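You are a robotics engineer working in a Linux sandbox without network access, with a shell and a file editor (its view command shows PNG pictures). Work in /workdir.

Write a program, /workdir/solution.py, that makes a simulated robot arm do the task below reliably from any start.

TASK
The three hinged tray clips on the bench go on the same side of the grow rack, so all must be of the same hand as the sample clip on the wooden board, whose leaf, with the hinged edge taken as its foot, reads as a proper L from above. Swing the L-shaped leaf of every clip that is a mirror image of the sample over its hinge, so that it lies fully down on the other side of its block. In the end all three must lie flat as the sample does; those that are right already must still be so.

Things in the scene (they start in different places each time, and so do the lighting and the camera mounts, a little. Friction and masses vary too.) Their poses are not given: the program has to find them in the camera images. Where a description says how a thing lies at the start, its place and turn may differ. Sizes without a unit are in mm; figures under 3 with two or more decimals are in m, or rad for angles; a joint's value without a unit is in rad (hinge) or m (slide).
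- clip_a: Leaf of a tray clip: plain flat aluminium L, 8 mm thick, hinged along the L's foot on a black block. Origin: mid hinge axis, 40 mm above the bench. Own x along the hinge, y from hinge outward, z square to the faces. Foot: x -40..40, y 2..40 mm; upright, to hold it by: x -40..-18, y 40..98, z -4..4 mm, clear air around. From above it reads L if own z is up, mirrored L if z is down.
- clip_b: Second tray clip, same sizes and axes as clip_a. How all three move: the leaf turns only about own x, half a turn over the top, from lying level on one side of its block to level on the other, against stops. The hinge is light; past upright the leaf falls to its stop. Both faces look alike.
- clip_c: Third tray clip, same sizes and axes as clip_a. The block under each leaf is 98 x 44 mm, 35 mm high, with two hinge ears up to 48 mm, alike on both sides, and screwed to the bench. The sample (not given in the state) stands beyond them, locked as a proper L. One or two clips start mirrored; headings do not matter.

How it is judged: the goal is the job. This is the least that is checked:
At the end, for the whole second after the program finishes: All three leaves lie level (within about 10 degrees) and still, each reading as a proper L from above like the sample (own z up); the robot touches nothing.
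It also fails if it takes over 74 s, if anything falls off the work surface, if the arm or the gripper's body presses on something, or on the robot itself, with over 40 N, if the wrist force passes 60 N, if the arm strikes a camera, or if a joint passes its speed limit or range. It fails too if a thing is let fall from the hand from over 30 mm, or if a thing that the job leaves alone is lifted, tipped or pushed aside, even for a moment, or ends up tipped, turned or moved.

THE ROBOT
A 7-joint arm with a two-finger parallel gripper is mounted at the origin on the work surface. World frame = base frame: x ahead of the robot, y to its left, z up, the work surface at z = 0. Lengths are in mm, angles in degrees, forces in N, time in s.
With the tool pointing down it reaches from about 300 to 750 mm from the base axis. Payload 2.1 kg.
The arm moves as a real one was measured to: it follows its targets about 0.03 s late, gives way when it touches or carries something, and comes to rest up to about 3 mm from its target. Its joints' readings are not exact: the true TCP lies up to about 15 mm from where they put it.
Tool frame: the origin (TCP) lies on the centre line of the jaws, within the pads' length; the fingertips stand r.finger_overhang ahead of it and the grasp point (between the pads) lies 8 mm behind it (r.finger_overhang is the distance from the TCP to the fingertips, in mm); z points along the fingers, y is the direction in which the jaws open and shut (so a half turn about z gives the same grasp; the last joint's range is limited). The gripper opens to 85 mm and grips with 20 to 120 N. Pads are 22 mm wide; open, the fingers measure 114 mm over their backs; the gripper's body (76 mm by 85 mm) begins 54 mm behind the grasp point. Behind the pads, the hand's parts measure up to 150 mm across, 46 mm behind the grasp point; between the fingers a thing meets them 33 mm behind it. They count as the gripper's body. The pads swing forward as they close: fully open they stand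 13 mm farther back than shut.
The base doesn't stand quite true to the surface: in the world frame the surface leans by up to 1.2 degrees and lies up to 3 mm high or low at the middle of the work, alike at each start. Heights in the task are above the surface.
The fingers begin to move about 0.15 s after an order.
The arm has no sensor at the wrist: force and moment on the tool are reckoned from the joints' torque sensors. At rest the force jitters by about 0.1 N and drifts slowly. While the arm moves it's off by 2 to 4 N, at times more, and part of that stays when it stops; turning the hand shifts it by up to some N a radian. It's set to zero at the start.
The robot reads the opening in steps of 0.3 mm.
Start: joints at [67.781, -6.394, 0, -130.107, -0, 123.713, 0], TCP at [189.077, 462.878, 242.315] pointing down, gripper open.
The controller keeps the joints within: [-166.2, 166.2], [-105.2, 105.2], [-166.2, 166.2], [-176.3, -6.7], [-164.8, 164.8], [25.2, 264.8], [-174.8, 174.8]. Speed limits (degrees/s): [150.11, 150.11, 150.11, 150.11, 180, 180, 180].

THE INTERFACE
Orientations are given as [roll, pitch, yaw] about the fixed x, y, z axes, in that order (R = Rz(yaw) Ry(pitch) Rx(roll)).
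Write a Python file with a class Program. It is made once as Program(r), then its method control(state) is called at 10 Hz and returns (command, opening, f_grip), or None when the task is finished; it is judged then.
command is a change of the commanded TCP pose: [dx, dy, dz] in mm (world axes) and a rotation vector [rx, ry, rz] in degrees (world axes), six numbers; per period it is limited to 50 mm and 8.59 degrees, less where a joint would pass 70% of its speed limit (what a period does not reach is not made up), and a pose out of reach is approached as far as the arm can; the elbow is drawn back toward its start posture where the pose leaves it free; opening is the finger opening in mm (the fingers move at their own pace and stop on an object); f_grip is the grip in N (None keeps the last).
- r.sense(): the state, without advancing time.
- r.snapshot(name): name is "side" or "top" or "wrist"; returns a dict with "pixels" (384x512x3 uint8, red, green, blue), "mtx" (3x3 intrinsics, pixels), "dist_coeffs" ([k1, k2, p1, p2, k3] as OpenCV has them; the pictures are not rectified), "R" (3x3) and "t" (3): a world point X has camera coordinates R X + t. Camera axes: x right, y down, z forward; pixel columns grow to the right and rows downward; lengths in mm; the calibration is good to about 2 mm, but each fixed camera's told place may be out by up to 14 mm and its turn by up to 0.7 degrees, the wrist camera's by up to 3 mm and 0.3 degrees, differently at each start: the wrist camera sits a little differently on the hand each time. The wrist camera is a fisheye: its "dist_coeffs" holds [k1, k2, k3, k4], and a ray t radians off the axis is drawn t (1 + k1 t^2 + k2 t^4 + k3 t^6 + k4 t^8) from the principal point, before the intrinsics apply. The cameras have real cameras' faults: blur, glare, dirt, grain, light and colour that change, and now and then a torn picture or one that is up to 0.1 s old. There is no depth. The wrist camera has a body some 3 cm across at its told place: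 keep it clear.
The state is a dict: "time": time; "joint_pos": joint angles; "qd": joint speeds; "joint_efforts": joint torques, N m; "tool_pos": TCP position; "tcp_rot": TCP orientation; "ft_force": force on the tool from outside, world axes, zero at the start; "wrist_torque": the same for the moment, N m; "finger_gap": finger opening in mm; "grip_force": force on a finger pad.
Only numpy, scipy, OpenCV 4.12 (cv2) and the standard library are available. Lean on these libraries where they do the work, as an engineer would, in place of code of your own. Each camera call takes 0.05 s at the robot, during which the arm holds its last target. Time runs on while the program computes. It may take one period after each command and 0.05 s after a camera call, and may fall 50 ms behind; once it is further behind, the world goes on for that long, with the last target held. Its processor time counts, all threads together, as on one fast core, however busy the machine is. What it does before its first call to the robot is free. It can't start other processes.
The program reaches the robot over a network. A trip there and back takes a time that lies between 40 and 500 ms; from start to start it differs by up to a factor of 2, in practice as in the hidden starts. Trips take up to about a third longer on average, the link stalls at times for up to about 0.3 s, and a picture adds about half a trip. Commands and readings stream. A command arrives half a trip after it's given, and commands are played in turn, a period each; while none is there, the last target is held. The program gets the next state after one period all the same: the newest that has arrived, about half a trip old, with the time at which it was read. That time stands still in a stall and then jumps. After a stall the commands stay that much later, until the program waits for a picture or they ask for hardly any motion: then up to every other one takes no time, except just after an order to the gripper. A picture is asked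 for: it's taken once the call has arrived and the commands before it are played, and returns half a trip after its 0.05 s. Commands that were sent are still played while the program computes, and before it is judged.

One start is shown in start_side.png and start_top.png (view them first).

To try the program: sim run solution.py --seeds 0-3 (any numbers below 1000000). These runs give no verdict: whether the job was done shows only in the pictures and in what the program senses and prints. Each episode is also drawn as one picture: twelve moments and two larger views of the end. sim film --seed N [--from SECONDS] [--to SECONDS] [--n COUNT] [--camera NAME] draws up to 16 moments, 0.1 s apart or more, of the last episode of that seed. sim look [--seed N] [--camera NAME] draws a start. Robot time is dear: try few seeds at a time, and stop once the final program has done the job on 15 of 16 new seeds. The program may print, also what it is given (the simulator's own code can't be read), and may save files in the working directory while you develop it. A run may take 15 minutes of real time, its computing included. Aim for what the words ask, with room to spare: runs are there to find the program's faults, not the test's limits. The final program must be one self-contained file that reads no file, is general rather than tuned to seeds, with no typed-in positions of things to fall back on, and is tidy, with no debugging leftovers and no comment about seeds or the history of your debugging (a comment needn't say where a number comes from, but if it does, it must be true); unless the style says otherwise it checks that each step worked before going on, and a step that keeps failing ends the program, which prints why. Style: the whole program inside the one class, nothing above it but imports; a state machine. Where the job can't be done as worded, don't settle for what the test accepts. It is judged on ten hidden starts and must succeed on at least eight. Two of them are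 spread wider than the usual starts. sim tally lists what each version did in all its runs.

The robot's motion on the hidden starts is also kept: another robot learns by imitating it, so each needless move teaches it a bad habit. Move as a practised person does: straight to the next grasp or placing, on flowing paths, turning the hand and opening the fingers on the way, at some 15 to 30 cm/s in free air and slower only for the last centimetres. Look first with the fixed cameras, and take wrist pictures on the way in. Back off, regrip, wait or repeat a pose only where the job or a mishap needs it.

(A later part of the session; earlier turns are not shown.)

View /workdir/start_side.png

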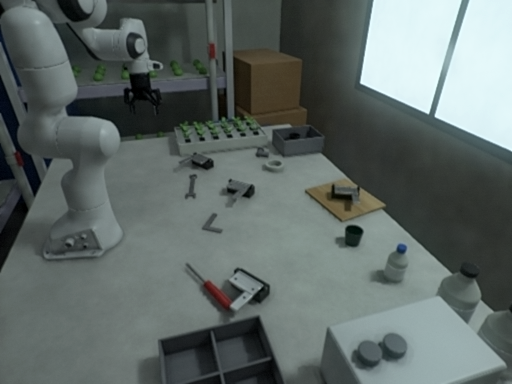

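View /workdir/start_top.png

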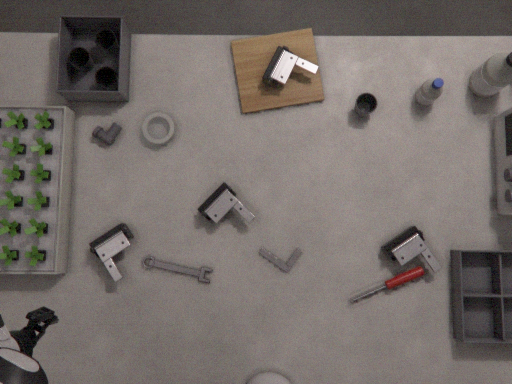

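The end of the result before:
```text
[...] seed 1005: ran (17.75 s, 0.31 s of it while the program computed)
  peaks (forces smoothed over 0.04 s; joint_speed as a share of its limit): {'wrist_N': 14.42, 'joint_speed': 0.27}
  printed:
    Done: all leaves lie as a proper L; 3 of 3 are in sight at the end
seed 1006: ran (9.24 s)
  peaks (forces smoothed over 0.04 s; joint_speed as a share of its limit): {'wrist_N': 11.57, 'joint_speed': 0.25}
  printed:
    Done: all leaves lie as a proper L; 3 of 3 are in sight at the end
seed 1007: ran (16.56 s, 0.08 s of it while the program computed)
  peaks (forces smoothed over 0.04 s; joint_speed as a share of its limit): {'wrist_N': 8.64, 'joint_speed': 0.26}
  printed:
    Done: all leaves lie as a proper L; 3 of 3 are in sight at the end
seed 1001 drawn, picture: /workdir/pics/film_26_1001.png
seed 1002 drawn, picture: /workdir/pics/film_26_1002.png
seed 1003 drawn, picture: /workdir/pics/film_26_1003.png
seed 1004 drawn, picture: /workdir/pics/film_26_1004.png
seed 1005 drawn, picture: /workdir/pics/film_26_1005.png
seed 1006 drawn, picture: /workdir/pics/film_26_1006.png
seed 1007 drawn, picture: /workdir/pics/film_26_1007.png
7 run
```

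```bash
cd /workdir; sim run solution.py --seeds 1008-1015 | grep -v drawn; python3 - <<'E'
import cv2,glob,numpy as np
t=[]
for s in range(1000,1016):
    im=cv2.imread(glob.glob(f'pics/film_*_{s}.png')[0])[675:].copy(); cv2.putText(im,str(s),(10,440),0,1,(0,255,255),2); t.append(cv2.resize(im,None,fx=.8,fy=.8,interpolation=cv2.INTER_AREA))
for n,k in (('m',0),('m2',8)): cv2.imwrite(n+'.png',np.vstack([np.hstack(t[k+i:k+i+2]) for i in range(0,8,2)]))
E
sim tally
```

View /workdir/m.png

View /workdir/m2.png

```text
seed 1008: ran (10.27 s, 0.68 s of it while the program computed)
  peaks (forces smoothed over 0.04 s; joint_speed as a share of its limit): {'wrist_N': 11.75, 'joint_speed': 0.35}
  printed:
    Done: all leaves lie as a proper L; 3 of 3 are in sight at the end
seed 1009: ran (18.02 s, 0.5 s of it while the program computed)
  peaks (forces smoothed over 0.04 s; joint_speed as a share of its limit): {'wrist_N': 16.63, 'joint_speed': 0.33}
  printed:
    Done: all leaves lie as a proper L; 3 of 3 are in sight at the end
seed 1010: ran (16.33 s, 0.33 s of it while the program computed)
  peaks (forces smoothed over 0.04 s; joint_speed as a share of its limit): {'wrist_N': 8.68, 'joint_speed': 0.35}
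  printed:
    Done: all leaves lie as a proper L; 3 of 3 are in sight at the end
seed 1011: ran (18.65 s, 0.68 s of it while the program computed)
  peaks (forces smoothed over 0.04 s; joint_speed as a share of its limit): {'wrist_N': 29.24, 'joint_speed': 0.38}
  printed:
    Looking again: something is in the way of the swing
    Looking again: the wrist camera cannot make out the clip
    Stopped: the wrist camera cannot make out the clip
seed 1012: ran (9.7 s, 0.27 s of it while the program computed)
  peaks (forces smoothed over 0.04 s; joint_speed as a share of its limit): {'wrist_N': 7.49, 'joint_speed': 0.2}
  printed:
    Done: all leaves lie as a proper L; 3 of 3 are in sight at the end
seed 1013: ran (17.57 s, 0.12 s of it while the program computed)
  peaks (forces smoothed over 0.04 s; joint_speed as a share of its limit): {'wrist_N': 10.87, 'joint_speed': 0.35}
  printed:
    Done: all leaves lie as a proper L; 3 of 3 are in sight at the end
seed 1014: ran (17.27 s, 0.52 s of it while the program computed)
  peaks (forces smoothed over 0.04 s; joint_speed as a share of its limit): {'wrist_N': 13.12, 'joint_speed': 0.32}
  printed:
    Done: all leaves lie as a proper L; 3 of 3 are in sight at the end
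seed 1015: ran (17.68 s, 0.18 s of it while the program computed)
  peaks (forces smoothed over 0.04 s; joint_speed as a share of its limit): {'wrist_N': 9.16, 'joint_speed': 0.37}
  printed:
    Done: all leaves lie as a proper L; 3 of 3 are in sight at the end
8 run
version 1, dev/probe.py: 1 runs, on seeds 0; peak wrist force 3 N, highest fall 0 mm, largest shift of a thing to be left alone 0 mm
version 2, dev/rec.py: 2 runs, on seeds 0-1; peak wrist force 1 N, highest fall 0 mm, largest shift of a thing to be left alone 0 mm
version 3, dev/rec.py: 1 runs, on seeds 0; peak wrist force 11 N, highest fall 0 mm, largest shift of a thing to be left alone 0 mm
version 4, dev/rec.py: 3 runs, on seeds 16,79,105; peak wrist force 60 N, highest fall 1 mm, largest shift of a thing to be left alone 65 mm
version 5, dev/rec.py: 5 runs, on seeds 65,79,105,112,115; peak wrist force 1 N, highest fall 0 mm, largest shift of a thing to be left alone 0 mm
version 6, dev/rec.py: 5 runs, on seeds 65,79,105,112,115; peak wrist force 39 N, highest fall 0 mm, largest shift of a thing to be left alone 8 mm
version 7, dev/rec.py: 1 runs, on seeds 65; peak wrist force 9 N, highest fall 0 mm, largest shift of a thing to be left alone 0 mm
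version 8, solution.py as it stands: 16 runs, on seeds 1000-1015; peak wrist force 29 N, highest fall 0 mm, largest shift of a thing to be left alone 4 mm
```

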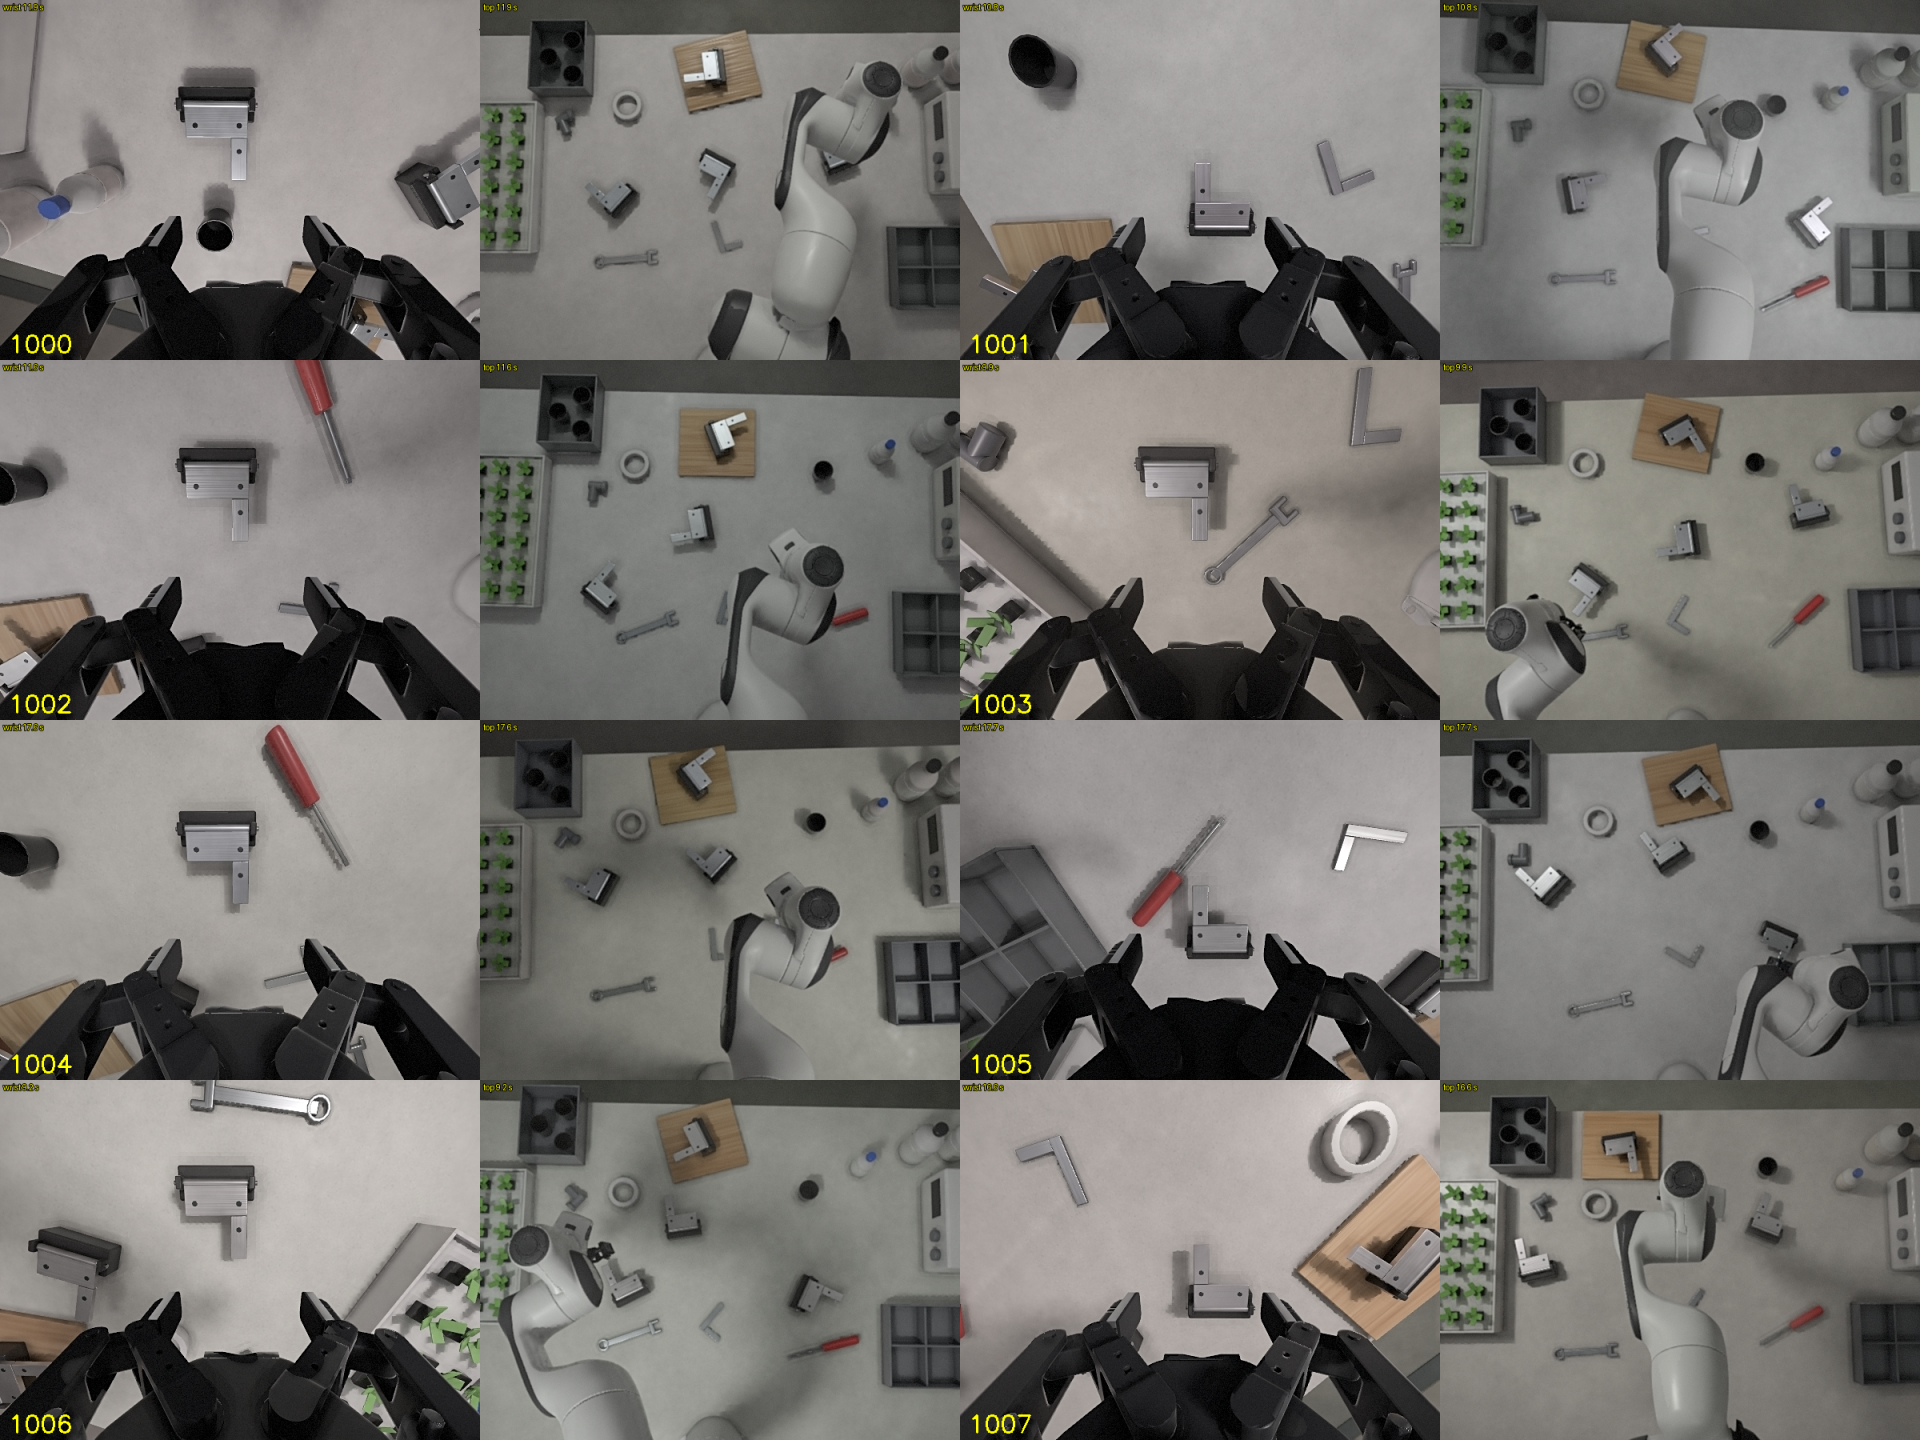

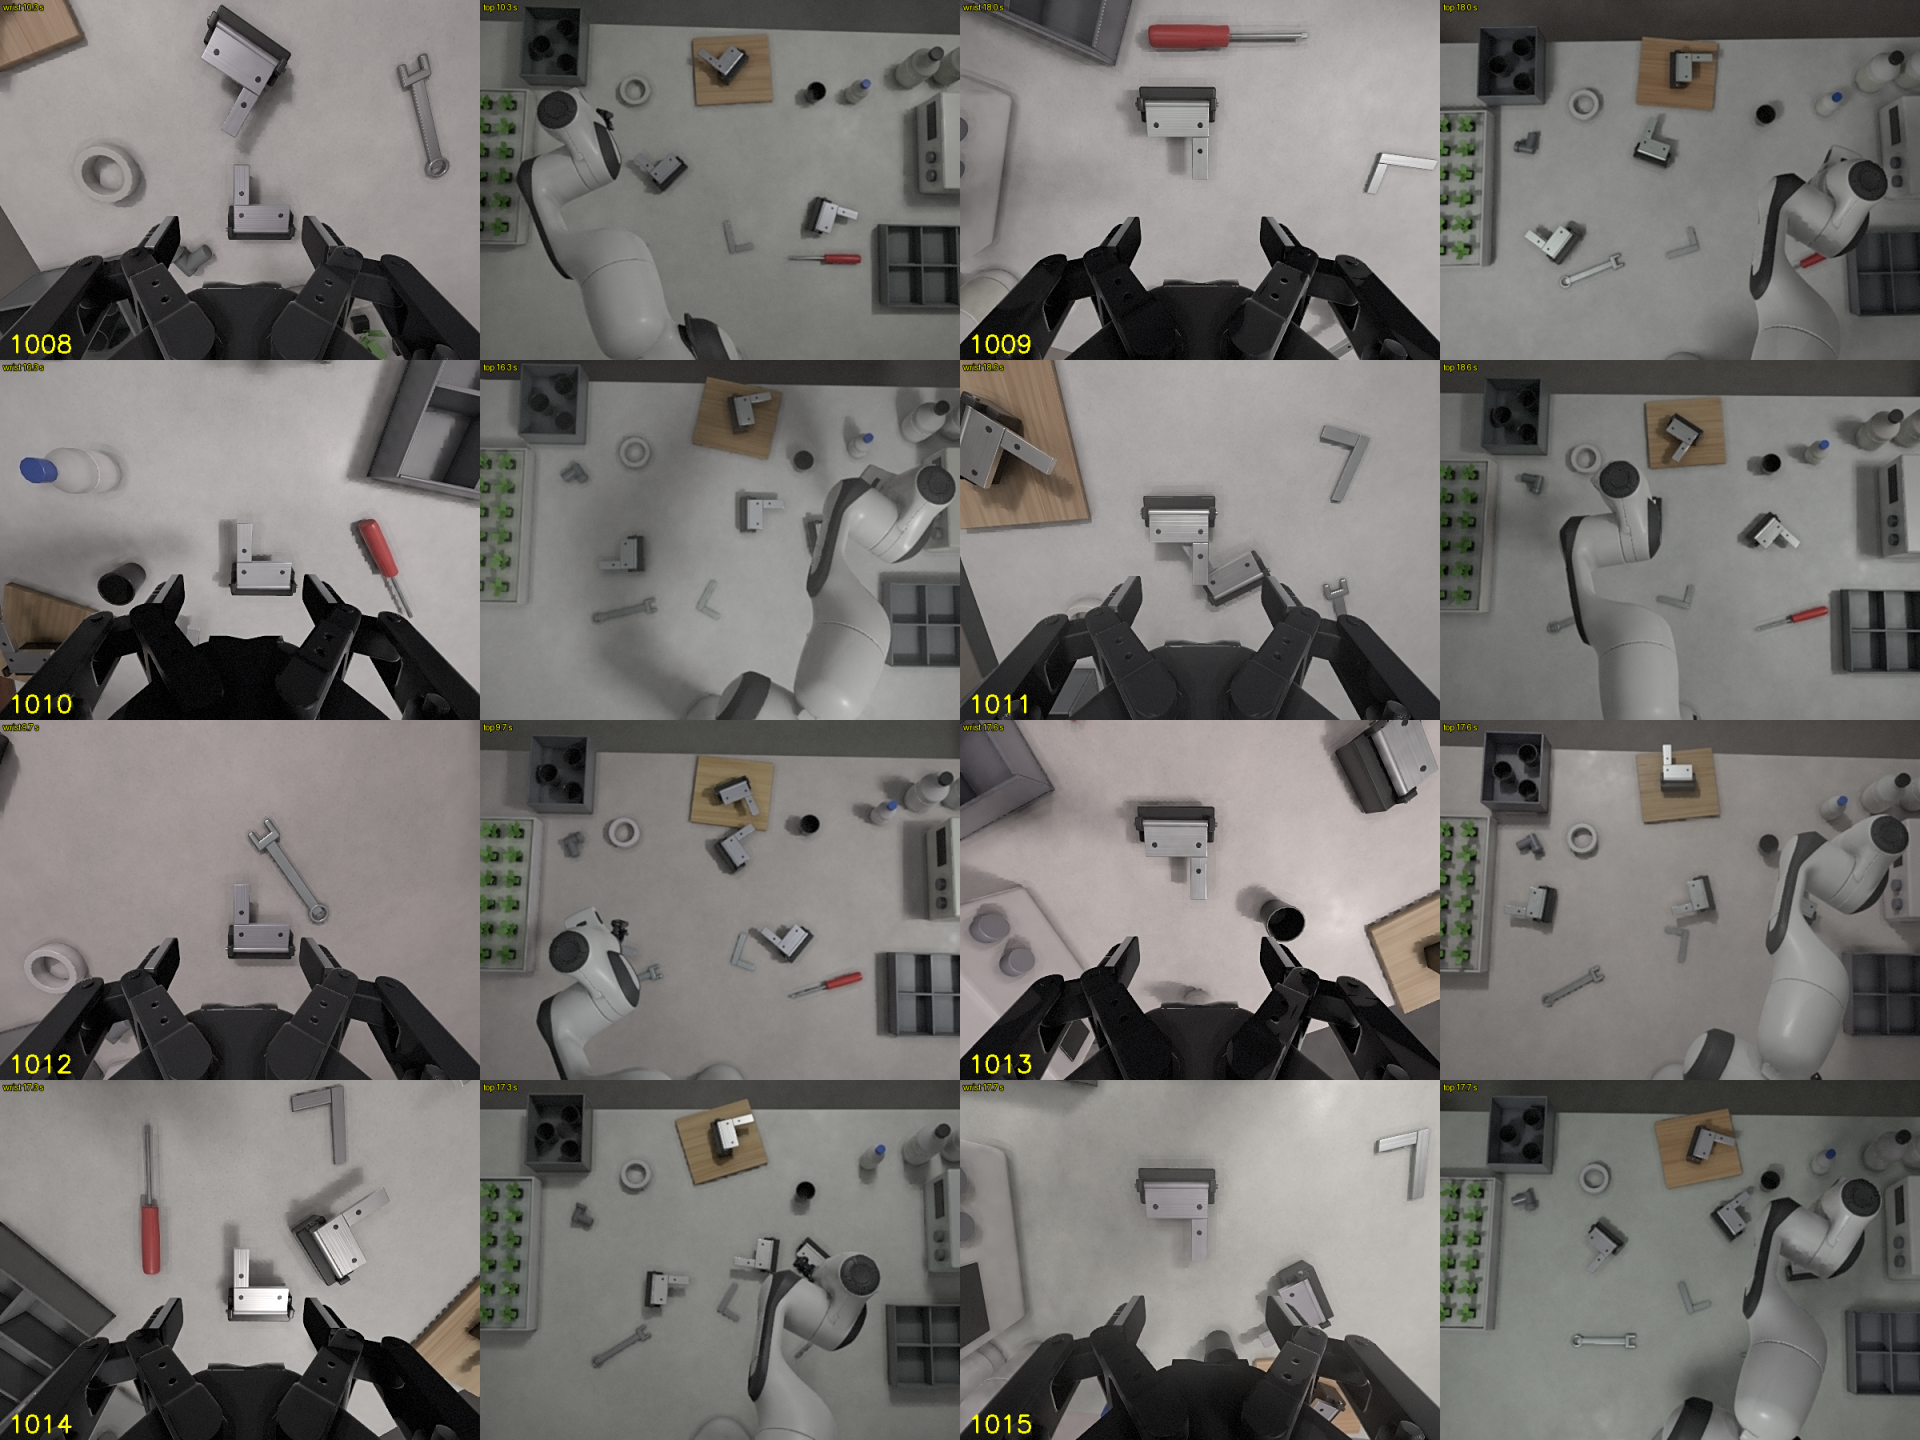

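```bash
cd /workdir; sim film --seed 1011 --from 5.5 --to 9 --n 16 --camera wrist; sim film --seed 1011 --from 0 --to 0.1 --n 1 --camera top; python3 - <<'E'
import cv2,numpy as np
r=[]
for s,f in ((79,'film_6_79'),(105,'film_5_105'),(16,'film_7_16')):
    a=cv2.resize(cv2.imread(f'pics/look_{s+3}.png'),(600,450)); b=cv2.imread(f'pics/{f}.png')[675:,600:]
    r.append(np.vstack([a,b]))
cv2.imwrite('m.png',np.hstack(r))
E
sim tally --help
```

View /workdir/m.png

```text
picture: /workdir/pics/part_0_1011.png
picture: /workdir/pics/part_1_1011.png
usage: sim tally [-h] [program]

positional arguments:
  program

options:
  -h, --help  show this help message and exit
```

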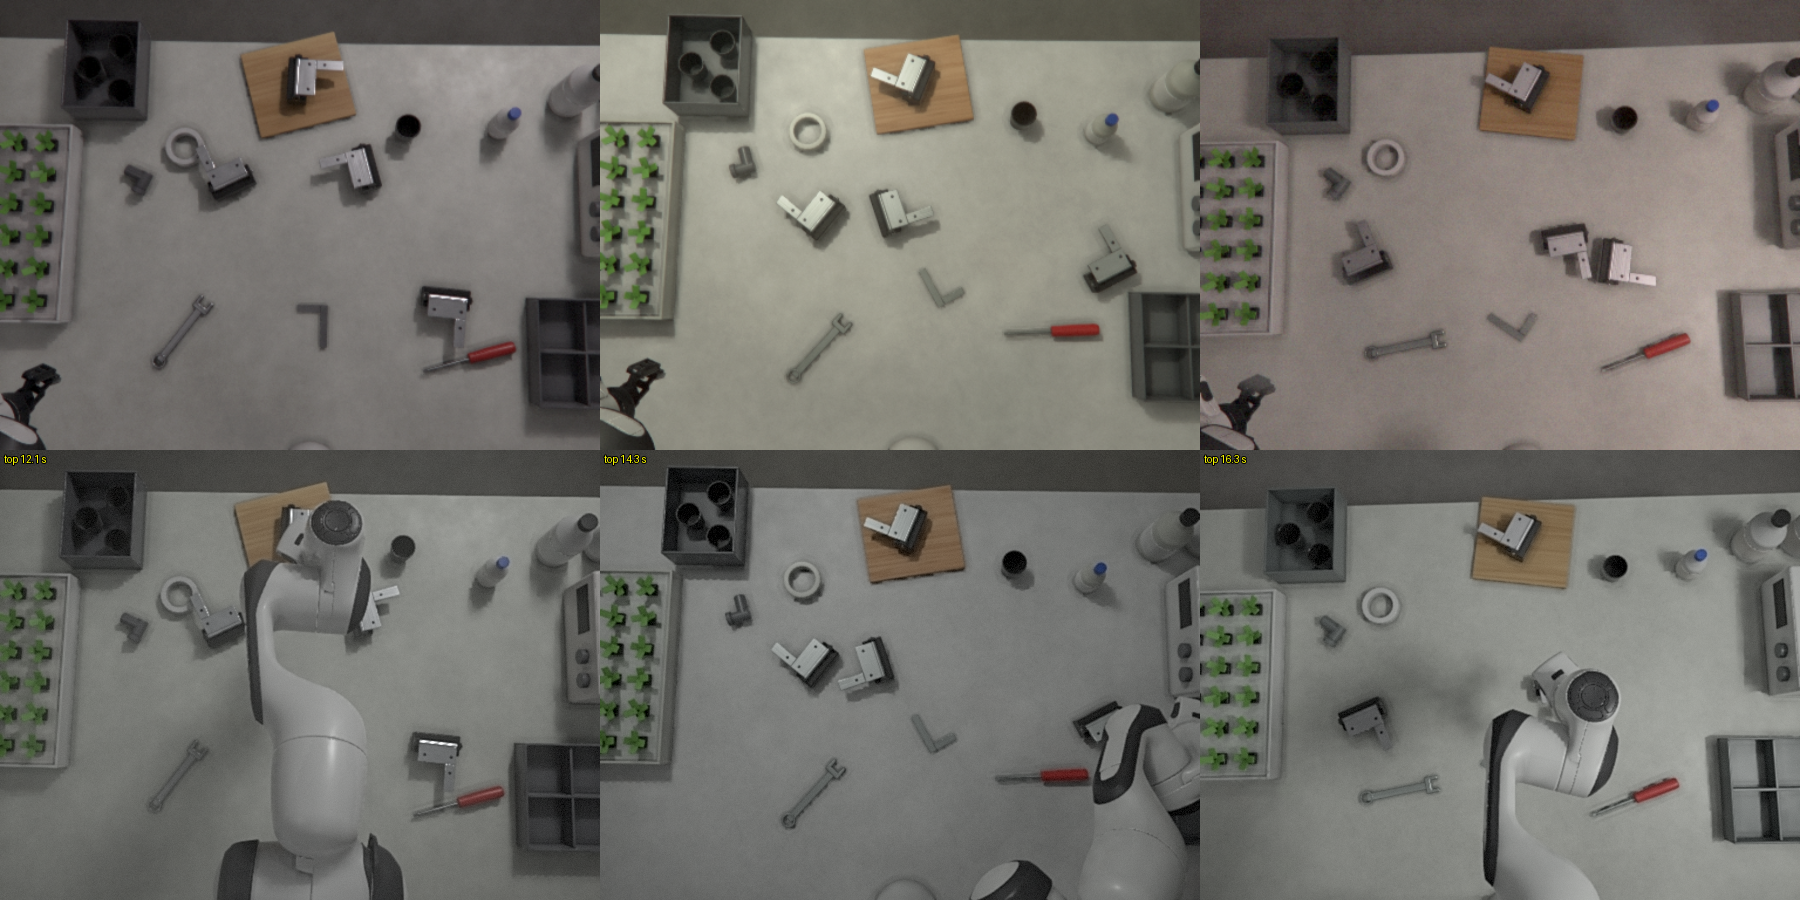

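```bash
cd /workdir; sim film --seed 16 --from 12.9 --to 14.4 --n 16 --camera wrist; sim tally solution.py
```

View /workdir/pics/part_0_1011.png

View /workdir/pics/part_2_16.png

```text
picture: /workdir/pics/part_2_16.png
version 1, dev/probe.py: 1 runs, on seeds 0; peak wrist force 3 N, highest fall 0 mm, largest shift of a thing to be left alone 0 mm
version 2, dev/rec.py: 2 runs, on seeds 0-1; peak wrist force 1 N, highest fall 0 mm, largest shift of a thing to be left alone 0 mm
version 3, dev/rec.py: 1 runs, on seeds 0; peak wrist force 11 N, highest fall 0 mm, largest shift of a thing to be left alone 0 mm
version 4, dev/rec.py: 3 runs, on seeds 16,79,105; peak wrist force 60 N, highest fall 1 mm, largest shift of a thing to be left alone 65 mm
version 5, dev/rec.py: 5 runs, on seeds 65,79,105,112,115; peak wrist force 1 N, highest fall 0 mm, largest shift of a thing to be left alone 0 mm
version 6, dev/rec.py: 5 runs, on seeds 65,79,105,112,115; peak wrist force 39 N, highest fall 0 mm, largest shift of a thing to be left alone 8 mm
version 7, dev/rec.py: 1 runs, on seeds 65; peak wrist force 9 N, highest fall 0 mm, largest shift of a thing to be left alone 0 mm
version 8, solution.py as it stands: 16 runs, on seeds 1000-1015; peak wrist force 29 N, highest fall 0 mm, largest shift of a thing to be left alone 4 mm
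```

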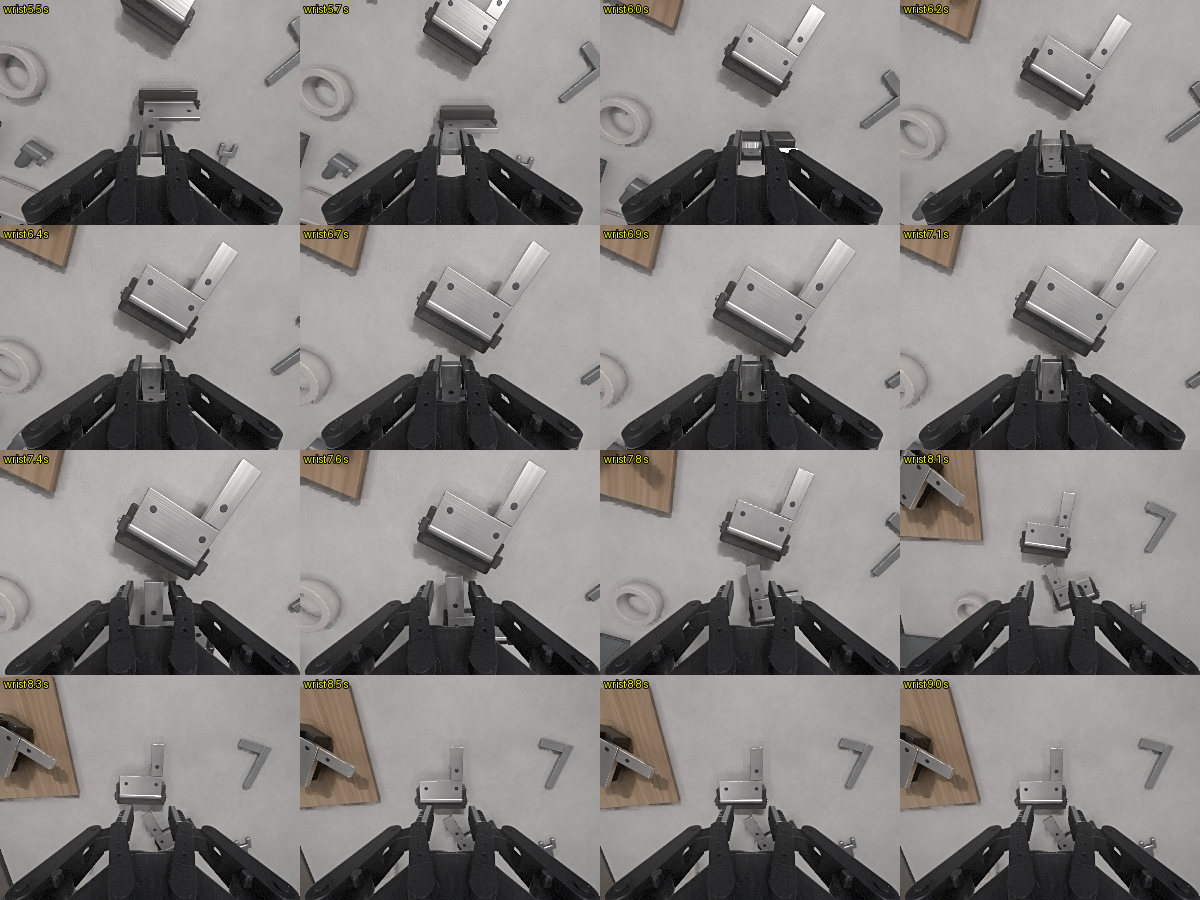

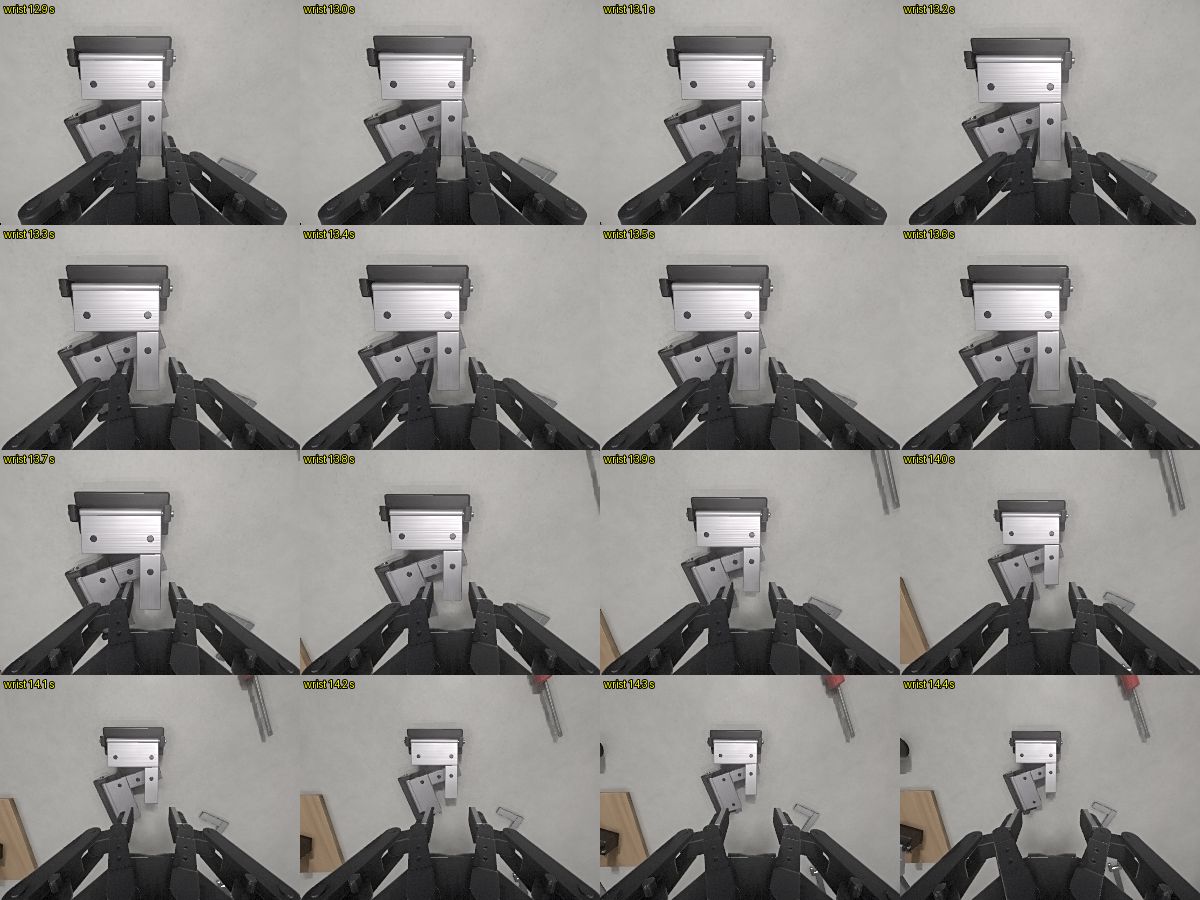

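```bash
cd /workdir; cat solution.py dev/wrap.py > dev/rec.py; sim run dev/rec.py --seeds 1011; sim tally | tail -2; sim film --seed 16 --from 0 --to 16 --n 16 --camera top
```

View /workdir/pics/part_3_16.png

```text
seed 1011: ran (17.94 s)
  peaks (forces smoothed over 0.04 s; joint_speed as a share of its limit): {'wrist_N': 29.31, 'joint_speed': 0.38}
  printed:
    [([518.7, 175.4, 2.11], 8.3, -3.3), ([561.5, -239.8, 3.96], 8.0, 3.1), ([599.3, 67.5, 4.71], 6.8, -2.6)]
      locate 4 {'pose': [502.2, 181.2, 2.11], 'score': 7.93, 'margin': 3.15, 'hand': -1.0}
      measure ([502.988, 178.548, 2.11], 47.9)
      locate 4 {'pose': [587.4, 68.5, 4.75], 'score': 7.51, 'margin': 3.34, 'hand': -1.0}
      measure ([588.693, 67.943, -1.56], 46.3)
    Looking again: something is in the way of the swing
      locate 4 {'pose': [587.29, 72.04, 1.53], 'score': 5.6, 'margin': 2.27, 'hand': 1.0}
      measure None
      locate 4 {'pose': [587.29, 72.04, 1.53], 'score': 5.36, 'margin': 2.2, 'hand': 1.0}
      measure None
      locate 4 {'pose': [587.29, 72.04, 1.53], 'score': 5.25, 'margin': 2.09, 'hand': 1.0}
      measure None
    Looking again: the wrist camera cannot make out the clip
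      locate 4 {'pose': [588.79, 71.24, 1.55], 'score': 7.13, 'margin': 1.9, 'hand': 1.0}
      measure None
      locate 4 {'pose': [588.79, 71.24, 1.55], 'score': 7.13, 'margin': 1.89, 'hand': 1.0}
      measure None
      locate 4 {'pose': [588.79, 71.24, 1.55], 'score': 7.13, 'margin': 1.9, 'hand': 1.0}
      measure None
    Stopped: the wrist camera cannot make out the clip
    approach@0.0(4N) look@2.3(2N) descend@2.4(3N) grip@3.7(2N) swing@3.9(9N) release@6.3(8N) approach@6.5(4N) look@7.9(2N) descend@8.0(4N) grip@9.3(2N) swing@9.5(15N) let_go@11.7(30N) approach@12.0(5N) look@13.4(2N) let_go@14.0(3N) approach@14.3(4N) look@14.9(1N) let_go@15.5(1N) withdraw@15.9(4N) nd@16.6(2N)
    saved 10
seed 1011 drawn, picture: /workdir/pics/film_35_1011.png
1 run
version 8, solution.py as it stands: 16 runs, on seeds 1000-1015; peak wrist force 29 N, highest fall 0 mm, largest shift of a thing to be left alone 4 mm
version 9, dev/rec.py: 1 runs, on seeds 1011; peak wrist force 29 N, highest fall 0 mm, largest shift of a thing to be left alone 0 mm
picture: /workdir/pics/part_3_16.png
```

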